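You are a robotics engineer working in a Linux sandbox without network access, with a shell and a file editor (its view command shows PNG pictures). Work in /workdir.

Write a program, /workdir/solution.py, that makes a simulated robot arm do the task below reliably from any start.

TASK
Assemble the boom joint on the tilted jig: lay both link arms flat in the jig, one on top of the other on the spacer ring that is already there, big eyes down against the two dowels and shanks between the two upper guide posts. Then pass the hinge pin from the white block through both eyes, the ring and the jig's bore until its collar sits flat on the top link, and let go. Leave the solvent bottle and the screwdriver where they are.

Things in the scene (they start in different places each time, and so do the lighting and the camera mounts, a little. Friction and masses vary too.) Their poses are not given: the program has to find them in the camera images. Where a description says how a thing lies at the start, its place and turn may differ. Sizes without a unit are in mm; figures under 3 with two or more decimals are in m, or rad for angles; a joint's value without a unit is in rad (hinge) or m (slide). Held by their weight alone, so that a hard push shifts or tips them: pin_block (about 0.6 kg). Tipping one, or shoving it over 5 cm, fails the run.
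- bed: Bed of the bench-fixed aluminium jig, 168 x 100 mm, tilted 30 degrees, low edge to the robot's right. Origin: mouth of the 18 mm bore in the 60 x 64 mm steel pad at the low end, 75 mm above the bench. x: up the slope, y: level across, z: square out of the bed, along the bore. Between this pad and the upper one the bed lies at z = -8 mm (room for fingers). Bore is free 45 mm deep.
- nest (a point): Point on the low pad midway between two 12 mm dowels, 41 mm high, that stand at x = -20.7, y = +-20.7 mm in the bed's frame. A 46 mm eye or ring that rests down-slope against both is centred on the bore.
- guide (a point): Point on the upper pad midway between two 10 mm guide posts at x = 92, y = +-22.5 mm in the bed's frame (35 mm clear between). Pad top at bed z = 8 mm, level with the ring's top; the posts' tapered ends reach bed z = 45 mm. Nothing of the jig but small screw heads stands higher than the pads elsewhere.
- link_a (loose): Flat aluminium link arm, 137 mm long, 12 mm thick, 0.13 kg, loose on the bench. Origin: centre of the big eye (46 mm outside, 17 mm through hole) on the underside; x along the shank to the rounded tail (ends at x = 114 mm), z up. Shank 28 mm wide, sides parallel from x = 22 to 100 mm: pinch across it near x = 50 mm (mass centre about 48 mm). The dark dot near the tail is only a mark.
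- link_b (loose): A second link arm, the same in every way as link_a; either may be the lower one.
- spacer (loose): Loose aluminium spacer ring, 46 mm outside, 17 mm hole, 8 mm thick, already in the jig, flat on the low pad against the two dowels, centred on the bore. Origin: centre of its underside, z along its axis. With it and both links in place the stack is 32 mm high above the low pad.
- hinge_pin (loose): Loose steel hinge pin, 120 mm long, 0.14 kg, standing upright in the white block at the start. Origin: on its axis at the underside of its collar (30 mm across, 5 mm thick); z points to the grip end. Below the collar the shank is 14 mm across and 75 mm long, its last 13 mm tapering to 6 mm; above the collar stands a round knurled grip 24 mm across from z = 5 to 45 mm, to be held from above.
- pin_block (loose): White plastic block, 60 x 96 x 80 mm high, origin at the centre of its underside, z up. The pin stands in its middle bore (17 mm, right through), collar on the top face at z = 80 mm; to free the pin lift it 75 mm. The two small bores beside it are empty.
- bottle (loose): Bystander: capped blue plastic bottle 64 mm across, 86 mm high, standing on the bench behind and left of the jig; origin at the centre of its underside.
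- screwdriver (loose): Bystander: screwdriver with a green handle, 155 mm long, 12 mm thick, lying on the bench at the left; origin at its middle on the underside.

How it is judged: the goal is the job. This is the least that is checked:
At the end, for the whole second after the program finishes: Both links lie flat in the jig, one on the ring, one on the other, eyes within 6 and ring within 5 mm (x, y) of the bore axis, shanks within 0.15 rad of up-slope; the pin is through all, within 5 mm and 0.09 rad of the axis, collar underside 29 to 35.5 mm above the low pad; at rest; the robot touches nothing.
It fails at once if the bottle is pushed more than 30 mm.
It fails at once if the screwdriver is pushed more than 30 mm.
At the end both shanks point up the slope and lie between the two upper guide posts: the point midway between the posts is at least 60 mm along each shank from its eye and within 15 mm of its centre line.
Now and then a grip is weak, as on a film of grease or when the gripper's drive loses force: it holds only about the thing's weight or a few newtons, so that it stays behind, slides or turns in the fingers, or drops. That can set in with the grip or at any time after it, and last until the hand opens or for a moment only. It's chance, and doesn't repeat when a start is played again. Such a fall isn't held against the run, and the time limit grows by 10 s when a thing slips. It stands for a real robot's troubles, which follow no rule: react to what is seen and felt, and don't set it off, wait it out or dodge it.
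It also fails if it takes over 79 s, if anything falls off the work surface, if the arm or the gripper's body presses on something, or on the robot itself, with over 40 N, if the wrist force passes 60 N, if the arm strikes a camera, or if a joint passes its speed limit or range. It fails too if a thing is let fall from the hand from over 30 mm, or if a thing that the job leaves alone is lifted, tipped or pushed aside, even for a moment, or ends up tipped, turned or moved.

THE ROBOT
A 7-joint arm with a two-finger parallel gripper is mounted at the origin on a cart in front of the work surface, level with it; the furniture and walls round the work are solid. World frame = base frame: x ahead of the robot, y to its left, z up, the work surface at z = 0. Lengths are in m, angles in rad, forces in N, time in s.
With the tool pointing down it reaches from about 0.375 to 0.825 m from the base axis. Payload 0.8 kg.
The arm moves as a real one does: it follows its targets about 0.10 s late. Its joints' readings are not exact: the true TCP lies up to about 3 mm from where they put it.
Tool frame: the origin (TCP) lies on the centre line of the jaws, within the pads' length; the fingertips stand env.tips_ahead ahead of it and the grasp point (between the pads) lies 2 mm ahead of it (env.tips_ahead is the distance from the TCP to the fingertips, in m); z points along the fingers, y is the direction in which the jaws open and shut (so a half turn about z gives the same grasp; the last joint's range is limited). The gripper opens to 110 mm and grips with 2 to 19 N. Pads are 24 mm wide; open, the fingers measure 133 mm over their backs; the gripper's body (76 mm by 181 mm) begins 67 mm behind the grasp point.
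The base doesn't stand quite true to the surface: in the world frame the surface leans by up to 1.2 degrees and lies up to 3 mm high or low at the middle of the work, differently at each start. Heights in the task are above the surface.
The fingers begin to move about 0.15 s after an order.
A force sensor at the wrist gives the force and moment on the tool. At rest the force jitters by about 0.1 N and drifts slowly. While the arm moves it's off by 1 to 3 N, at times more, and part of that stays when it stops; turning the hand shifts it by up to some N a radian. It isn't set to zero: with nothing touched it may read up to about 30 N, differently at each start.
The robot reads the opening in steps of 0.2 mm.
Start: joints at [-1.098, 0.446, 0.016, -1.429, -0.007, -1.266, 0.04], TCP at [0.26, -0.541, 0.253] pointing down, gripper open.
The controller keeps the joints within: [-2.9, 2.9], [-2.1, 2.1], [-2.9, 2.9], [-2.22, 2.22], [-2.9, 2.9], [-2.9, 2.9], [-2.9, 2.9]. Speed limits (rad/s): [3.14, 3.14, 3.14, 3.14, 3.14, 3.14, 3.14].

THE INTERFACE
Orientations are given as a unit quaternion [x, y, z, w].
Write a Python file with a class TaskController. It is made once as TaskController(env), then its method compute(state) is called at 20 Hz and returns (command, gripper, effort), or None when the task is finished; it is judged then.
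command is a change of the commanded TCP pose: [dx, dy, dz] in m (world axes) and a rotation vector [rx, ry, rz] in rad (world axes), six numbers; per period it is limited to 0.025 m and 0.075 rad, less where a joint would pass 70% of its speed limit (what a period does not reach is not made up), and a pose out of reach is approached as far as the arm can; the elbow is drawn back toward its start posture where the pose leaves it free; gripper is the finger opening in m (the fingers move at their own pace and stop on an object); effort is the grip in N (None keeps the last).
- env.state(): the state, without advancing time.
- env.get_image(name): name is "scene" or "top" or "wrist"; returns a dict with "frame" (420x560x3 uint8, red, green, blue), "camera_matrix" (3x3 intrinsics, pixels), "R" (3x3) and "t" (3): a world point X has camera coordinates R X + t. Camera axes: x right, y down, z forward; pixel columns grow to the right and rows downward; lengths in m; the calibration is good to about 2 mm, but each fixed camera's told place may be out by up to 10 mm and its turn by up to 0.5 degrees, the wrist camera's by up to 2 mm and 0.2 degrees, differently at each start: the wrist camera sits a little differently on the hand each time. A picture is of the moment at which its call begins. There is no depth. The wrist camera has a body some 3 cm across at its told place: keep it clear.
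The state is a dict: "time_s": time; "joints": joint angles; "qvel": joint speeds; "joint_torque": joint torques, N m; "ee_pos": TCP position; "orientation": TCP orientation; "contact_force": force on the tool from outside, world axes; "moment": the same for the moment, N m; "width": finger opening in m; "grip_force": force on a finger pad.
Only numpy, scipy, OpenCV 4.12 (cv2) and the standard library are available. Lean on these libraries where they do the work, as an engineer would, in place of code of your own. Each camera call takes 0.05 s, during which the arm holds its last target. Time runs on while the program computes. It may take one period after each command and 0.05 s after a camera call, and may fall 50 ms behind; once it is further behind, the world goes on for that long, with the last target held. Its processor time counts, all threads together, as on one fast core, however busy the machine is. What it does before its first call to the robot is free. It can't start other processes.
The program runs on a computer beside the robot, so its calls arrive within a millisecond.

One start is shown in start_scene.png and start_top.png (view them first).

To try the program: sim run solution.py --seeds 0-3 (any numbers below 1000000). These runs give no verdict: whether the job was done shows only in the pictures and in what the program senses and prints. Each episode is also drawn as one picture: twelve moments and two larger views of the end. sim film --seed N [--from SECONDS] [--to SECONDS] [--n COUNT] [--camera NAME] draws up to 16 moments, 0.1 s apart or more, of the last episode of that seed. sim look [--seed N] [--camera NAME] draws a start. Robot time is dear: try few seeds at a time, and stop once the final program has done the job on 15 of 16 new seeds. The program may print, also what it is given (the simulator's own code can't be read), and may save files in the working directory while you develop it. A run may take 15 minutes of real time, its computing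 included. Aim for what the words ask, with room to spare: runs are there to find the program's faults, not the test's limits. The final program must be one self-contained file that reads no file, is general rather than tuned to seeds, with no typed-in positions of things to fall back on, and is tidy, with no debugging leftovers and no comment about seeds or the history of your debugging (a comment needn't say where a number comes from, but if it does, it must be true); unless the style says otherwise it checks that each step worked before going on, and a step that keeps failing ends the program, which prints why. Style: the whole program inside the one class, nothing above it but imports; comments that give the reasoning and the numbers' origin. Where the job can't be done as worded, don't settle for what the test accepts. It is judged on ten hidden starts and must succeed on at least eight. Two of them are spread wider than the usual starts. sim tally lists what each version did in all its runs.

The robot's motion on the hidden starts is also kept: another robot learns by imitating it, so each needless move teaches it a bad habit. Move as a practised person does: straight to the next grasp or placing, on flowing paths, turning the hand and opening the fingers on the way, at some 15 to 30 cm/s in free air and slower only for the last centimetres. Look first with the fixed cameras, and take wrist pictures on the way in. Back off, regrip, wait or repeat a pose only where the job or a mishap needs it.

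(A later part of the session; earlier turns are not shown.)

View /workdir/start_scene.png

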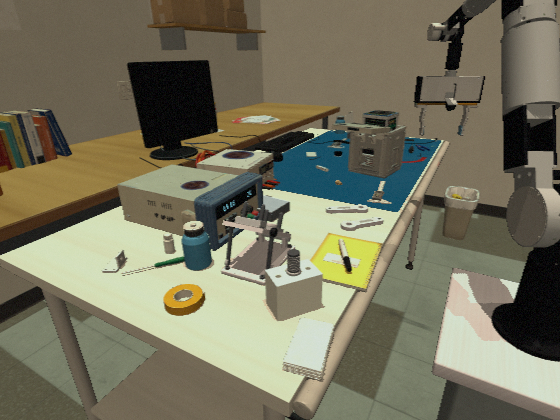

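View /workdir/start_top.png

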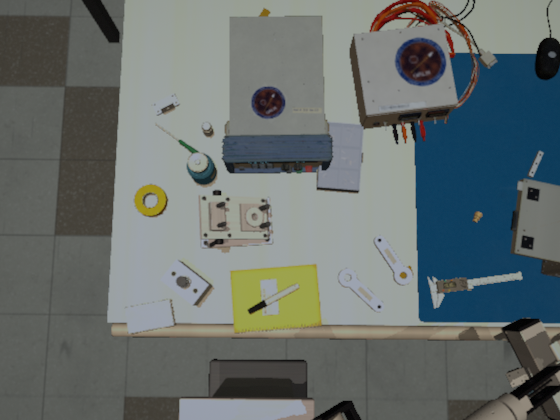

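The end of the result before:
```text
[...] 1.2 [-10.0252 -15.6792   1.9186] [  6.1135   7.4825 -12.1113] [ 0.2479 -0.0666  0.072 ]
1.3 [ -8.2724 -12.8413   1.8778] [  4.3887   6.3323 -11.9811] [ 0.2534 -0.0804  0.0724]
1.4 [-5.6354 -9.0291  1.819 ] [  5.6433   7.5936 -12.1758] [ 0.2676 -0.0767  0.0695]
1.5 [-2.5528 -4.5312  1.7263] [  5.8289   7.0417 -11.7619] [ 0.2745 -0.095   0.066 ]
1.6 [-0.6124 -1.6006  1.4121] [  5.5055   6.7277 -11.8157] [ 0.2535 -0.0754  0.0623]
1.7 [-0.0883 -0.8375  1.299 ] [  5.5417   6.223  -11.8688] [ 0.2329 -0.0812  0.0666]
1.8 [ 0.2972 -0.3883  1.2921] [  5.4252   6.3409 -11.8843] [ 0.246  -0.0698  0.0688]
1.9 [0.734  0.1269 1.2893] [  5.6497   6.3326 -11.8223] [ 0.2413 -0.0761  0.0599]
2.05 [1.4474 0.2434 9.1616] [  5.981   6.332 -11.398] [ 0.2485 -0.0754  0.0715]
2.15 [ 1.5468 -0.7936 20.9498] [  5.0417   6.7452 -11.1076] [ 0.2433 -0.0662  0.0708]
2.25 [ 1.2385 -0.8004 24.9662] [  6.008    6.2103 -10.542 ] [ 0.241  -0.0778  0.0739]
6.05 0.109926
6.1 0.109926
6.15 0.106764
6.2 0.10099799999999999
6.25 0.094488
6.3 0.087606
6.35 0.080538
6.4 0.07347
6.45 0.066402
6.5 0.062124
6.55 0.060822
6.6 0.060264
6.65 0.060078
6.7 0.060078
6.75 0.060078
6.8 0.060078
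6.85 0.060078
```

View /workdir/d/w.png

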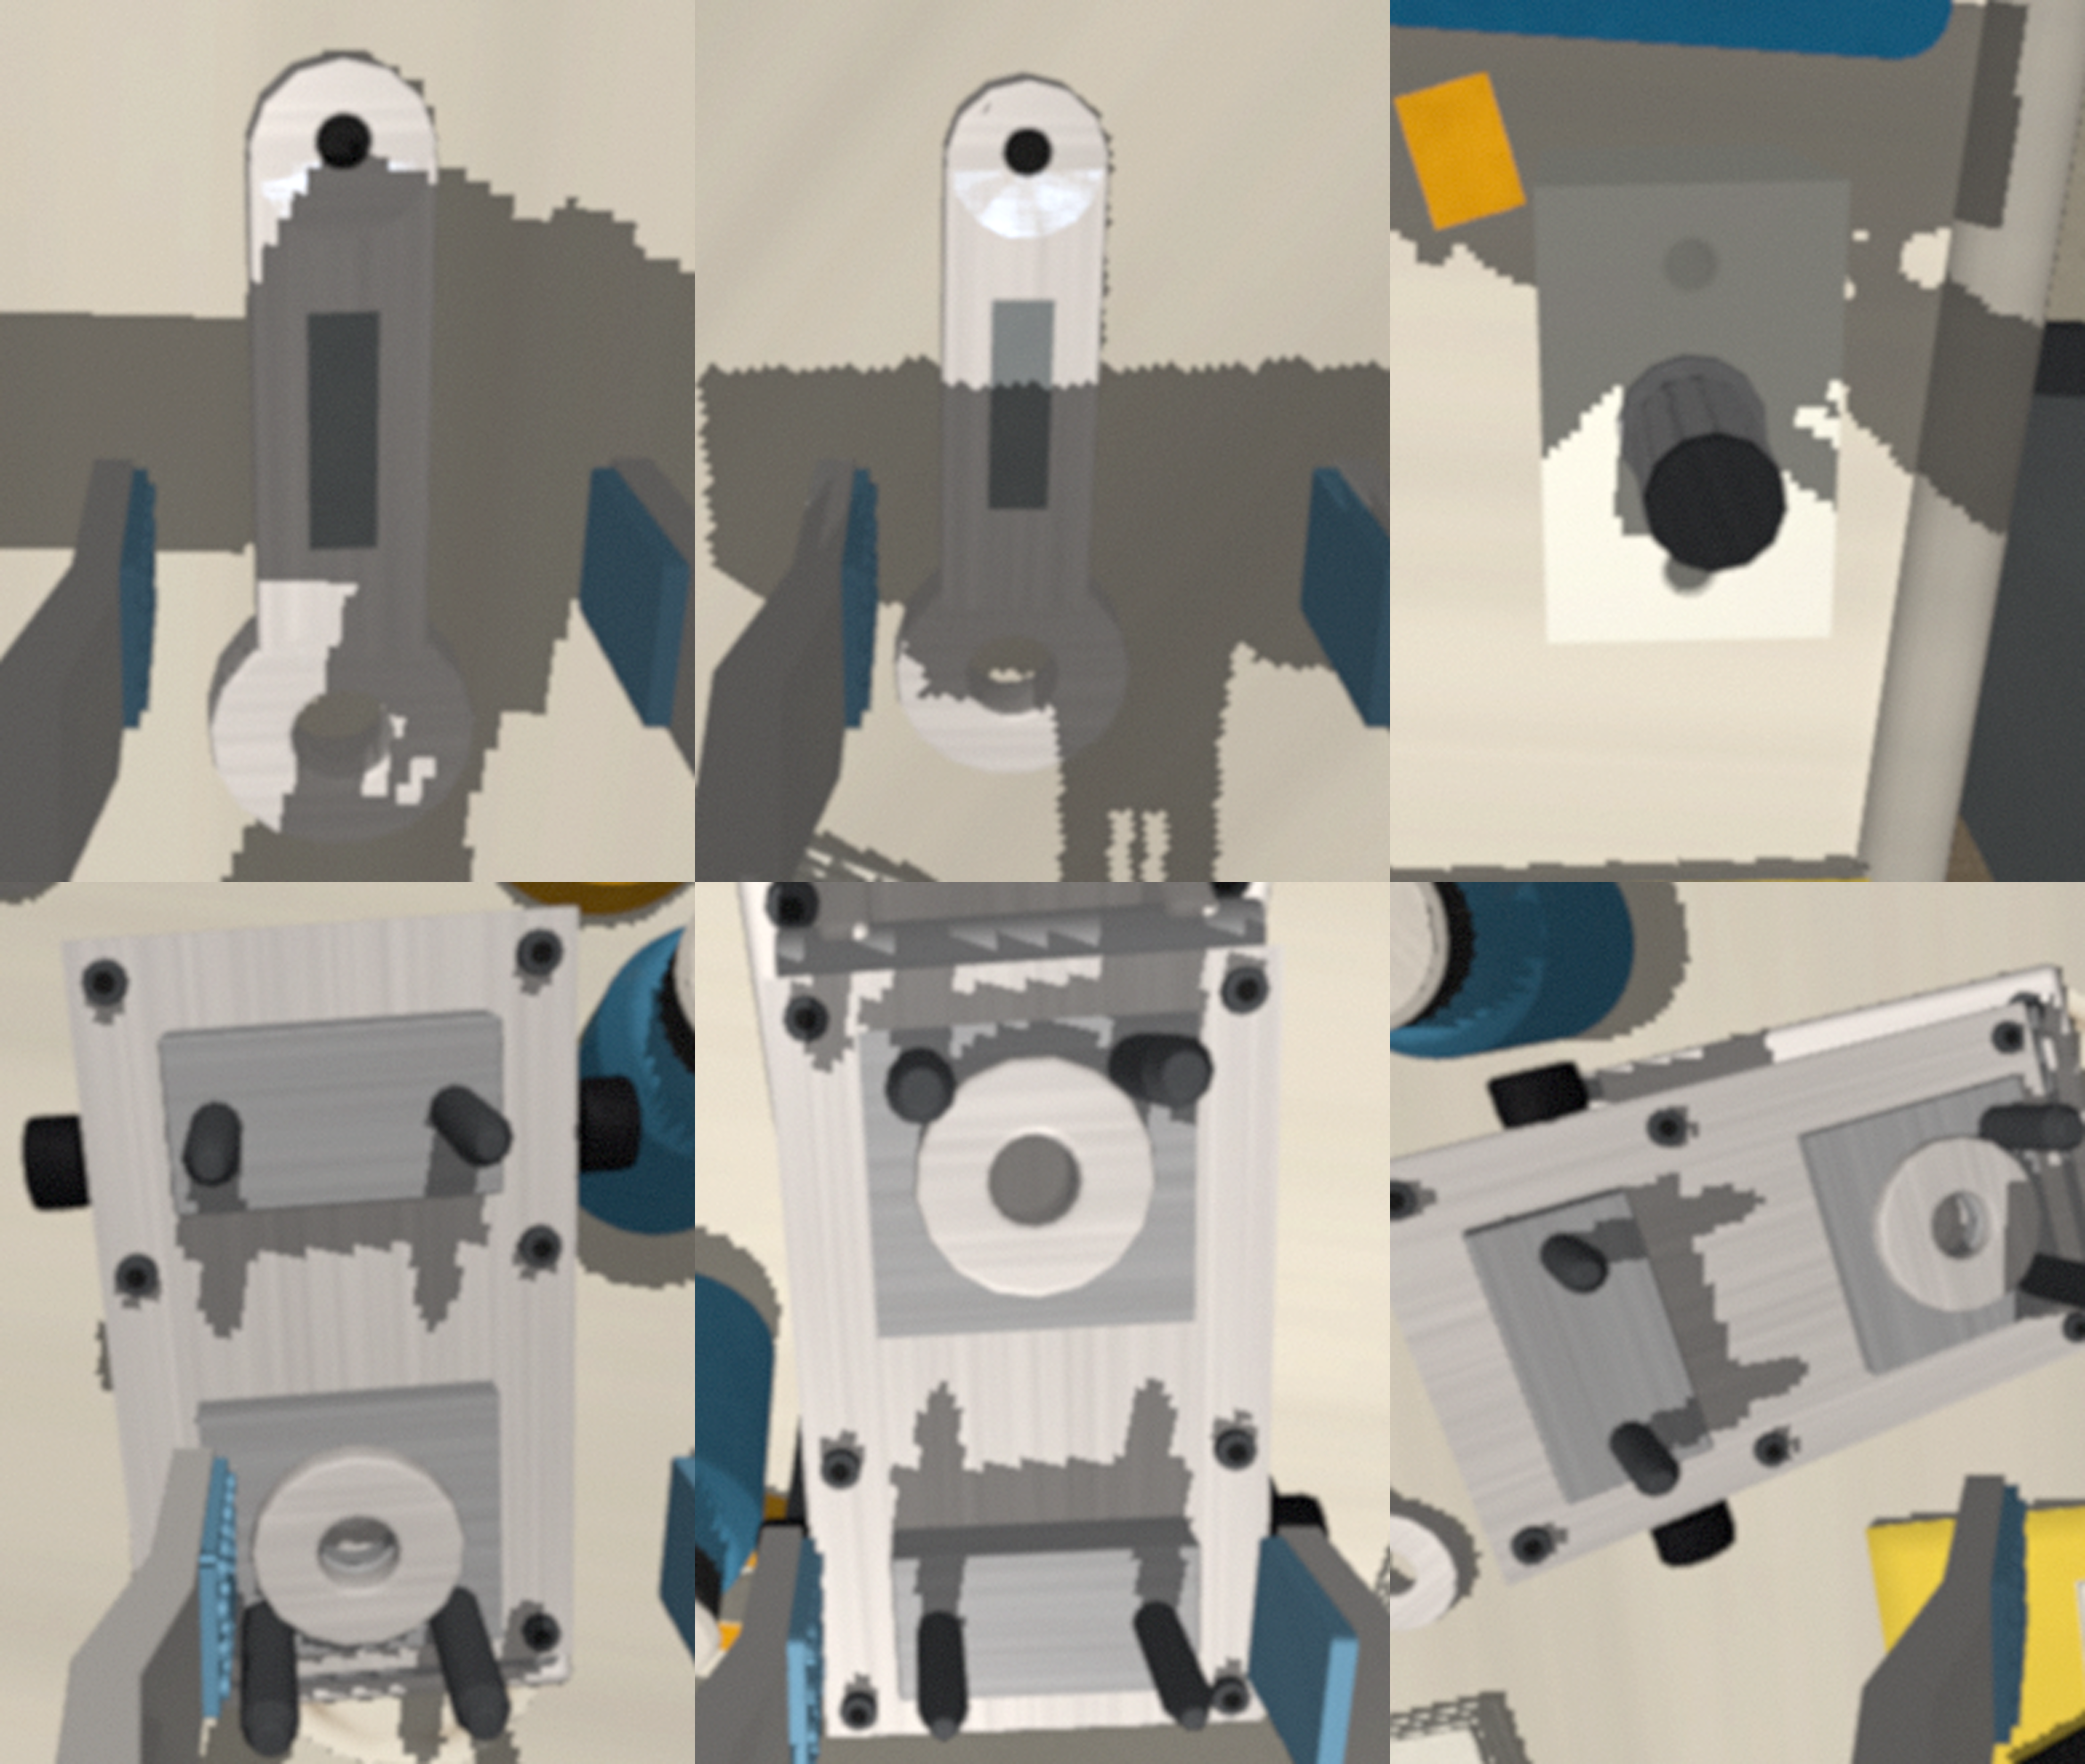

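```bash
cd /workdir; cat > m5.py <<'E'
import pickle,numpy as np,cv2
from scipy.spatial.transform import Rotation as Ro
from scipy.optimize import least_squares
from scipy.ndimage import map_coordinates as mc
log,im=pickle.load(open('d/ex.pkl','rb'))
np.set_printoptions(precision=2,suppress=True,linewidth=150)
def proj(o,X):
    c=(X@np.array(o['R']).T+o['t'])@np.array(o['camera_matrix']).T; return c[...,:2]/c[...,2:]
def sock(k,u,v):
    g=cv2.GaussianBlur(im[k][1]['frame'].astype(np.float32).mean(2),(0,0),1.6)
    w=g[v-5:v+6,u-5:u+6]; j,i=np.unravel_index(w.argmin(),w.shape); u+=i-5;v+=j-5
    f=lambda a,b,c:.5*(a-c)/(a-2*b+c)
    return np.array([u+f(*g[v,u-1:u+2]),v+f(*g[v-1:v+2,u])])
# (+x..): upper +y, upper -y, mid +y, mid -y, low +y, low -y
obs={5:[(73,289),(22,158),(164,252),(124,131),(277,206),(251,98)],
6:[(224,83),(355,74),(233,173),(356,164),None,(357,286)],
7:[(209,88),(372,76),(221,198),(372,187),None,(372,330)],
8:[None,None,(232,98),(363,88),None,(363,222)],
9:[(385,277),(272,286),(387,202),(266,209),(387,63),(256,72)],
10:[(410,324),(271,329),(412,231),(264,238),(417,60),(251,71)],
11:[(384,336),(272,341),(385,267),(266,273),(388,140),(256,149)]}
obs={k:[None if p is None else sock(k,*p) for p in v] for k,v in obs.items()}
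S=[]
for j in range(6):
    ks=[k for k in obs if obs[k][j] is not None]
    r=least_squares(lambda X:np.concatenate([proj(im[k][1],X)-obs[k][j] for k in ks]),[.58,.05,.1]); S.append(r.x); print(r.x*1e3,r.fun)
S=np.array(S)
x=S[:2].mean(0)-S[4:].mean(0);x/=np.linalg.norm(x);y=(S[::2]-S[1::2]).mean(0);y-=x*(x@y);y/=np.linalg.norm(y);B=np.c_[x,y,np.cross(x,y)]
print(B, np.degrees(np.arcsin(x[2])),np.degrees(np.arcsin(y[2])));print((S-S.mean(0))@B*1e3)
ring={5:(232,167),6:(301,256),7:(304,299),8:(302,187),9:(324,120),10:(337,131),11:(322,196)}
r=least_squares(lambda X:np.concatenate([proj(im[k][1],X)-ring[k] for k in ring]),[.58,.05,.1]);print(r.x,r.fun,(S-r.x)@B*1e3+[0,0,8])
O=r.x-B[:,2]*.008
def rect(k,O,B,z,xr,yr,s=.0002):
    X,Y=np.meshgrid(np.arange(*xr,s),np.arange(*yr,s)); uv=proj(im[k][1],O+np.stack([X,Y,X*0+z],-1)@B.T).astype(np.float32)
    a=cv2.remap(im[k][1]['frame'],uv[...,0],uv[...,1],cv2.INTER_CUBIC); a=np.clip(a*1.4,0,255).astype(np.uint8)
    for t in np.arange(-.2,.2,.01):
        for q in np.arange(-.2,.2,.01): cv2.circle(a,(int(round((t-xr[0])/s)),int(round((q-yr[0])/s))),1 if abs(t)>1e-5 else 2,(255,0,0),-1)
    return a
A=[rect(k,O,B,z,(-.05,.14),(-.055,.055)) for k,z in((10,0),(10,.008),(7,.008),(7,-.008))]
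dot={2:(304,110),3:(311,125),4:(328,143)}
r=least_squares(lambda X:np.concatenate([proj(im[k][1],X)-sock(k,*dot[k]) for k in dot]),[.58,-.25,.01]);print(r.x*1e3,r.fun);D=r.x
eye={2:(306,242),3:(312,291),4:(327,364)}
r=least_squares(lambda X:np.concatenate([proj(im[k][1],X)-eye[k] for k in dot]),[.58,-.25,.01]);print(r.x*1e3,r.fun);E=r.x
x=(D-E);print(np.linalg.norm(x));x/=np.linalg.norm(x);y=np.cross([0,0,1],x);L=np.c_[x,y,np.cross(x,y)]
A+=[rect(k,E,L,0,(-.05,.14),(-.055,.055)) for k in (3,4)]
cv2.imwrite('d/w.png',np.vstack([np.hstack(A[i:i+2]) for i in (0,2,4)])[:,:,::-1])
E
python3 m5.py
```

View /workdir/d/w.png

```text
[509.66  96.9  140.88] [ 2.1  -2.71 -0.08 -1.15 -0.5  -1.2   0.56 -0.28  0.6   0.37  0.04  0.61]
[590.42 115.   141.72] [ 2.13 -2.54 -0.17 -1.05 -0.32 -1.28  0.69 -0.21  0.56  0.31  0.34  0.64]
[521.01  47.81 111.35] [ 2.17 -2.52  0.08 -0.61 -0.59 -0.48  0.43 -1.82  0.64 -0.55  0.8  -0.02  0.05  0.49]
[601.66  65.93 112.13] [ 2.33 -2.36 -0.11 -0.68 -0.32 -0.4   0.22 -1.85  0.74 -0.53  0.53 -0.06  0.32  0.54]
[537.56 -27.05  61.78] [-0.31 -1.8   0.75 -0.12  0.5   0.18  0.07  0.19]
[618.97 -10.64  65.29] [ 2.02 -1.8  -0.43 -0.83  0.61 -0.01 -0.19 -1.97  1.21 -0.43 -0.43 -0.57  0.81  0.7 ]
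[[-0.19 -0.98  0.09]
 [ 0.83 -0.21 -0.51]
 [ 0.52 -0.02  0.85]] 31.289414991753983 -1.0919894077457186
[[ 69.22  41.45   0.23]
 [ 69.52 -41.31  -0.82]
 [ 10.83  41.19   1.15]
 [ 11.13 -41.46   0.04]
 [-80.43  41.62  -1.38]
 [-80.28 -41.48   0.78]]
[0.57 0.   0.09] [ 2.47 -1.37 -0.86 -0.14 -0.9  -0.54  0.29 -1.56  0.35  0.03 -0.1  -0.11 -0.95  0.36] [[117.99  41.92  -2.29]
 [118.29 -40.84  -3.34]
 [ 59.6   41.66  -1.37]
 [ 59.9  -40.99  -2.48]
 [-31.66  42.09  -3.9 ]
 [-31.51 -41.01  -1.74]]
[ 608.51 -263.12   44.02] [ 0.72 -1.38  0.26  0.91 -0.53  0.08]
[ 505.68 -271.63   16.54] [ 0.04 -0.68  0.47  0.79 -0.37 -0.2 ]
0.10677560342744336
```

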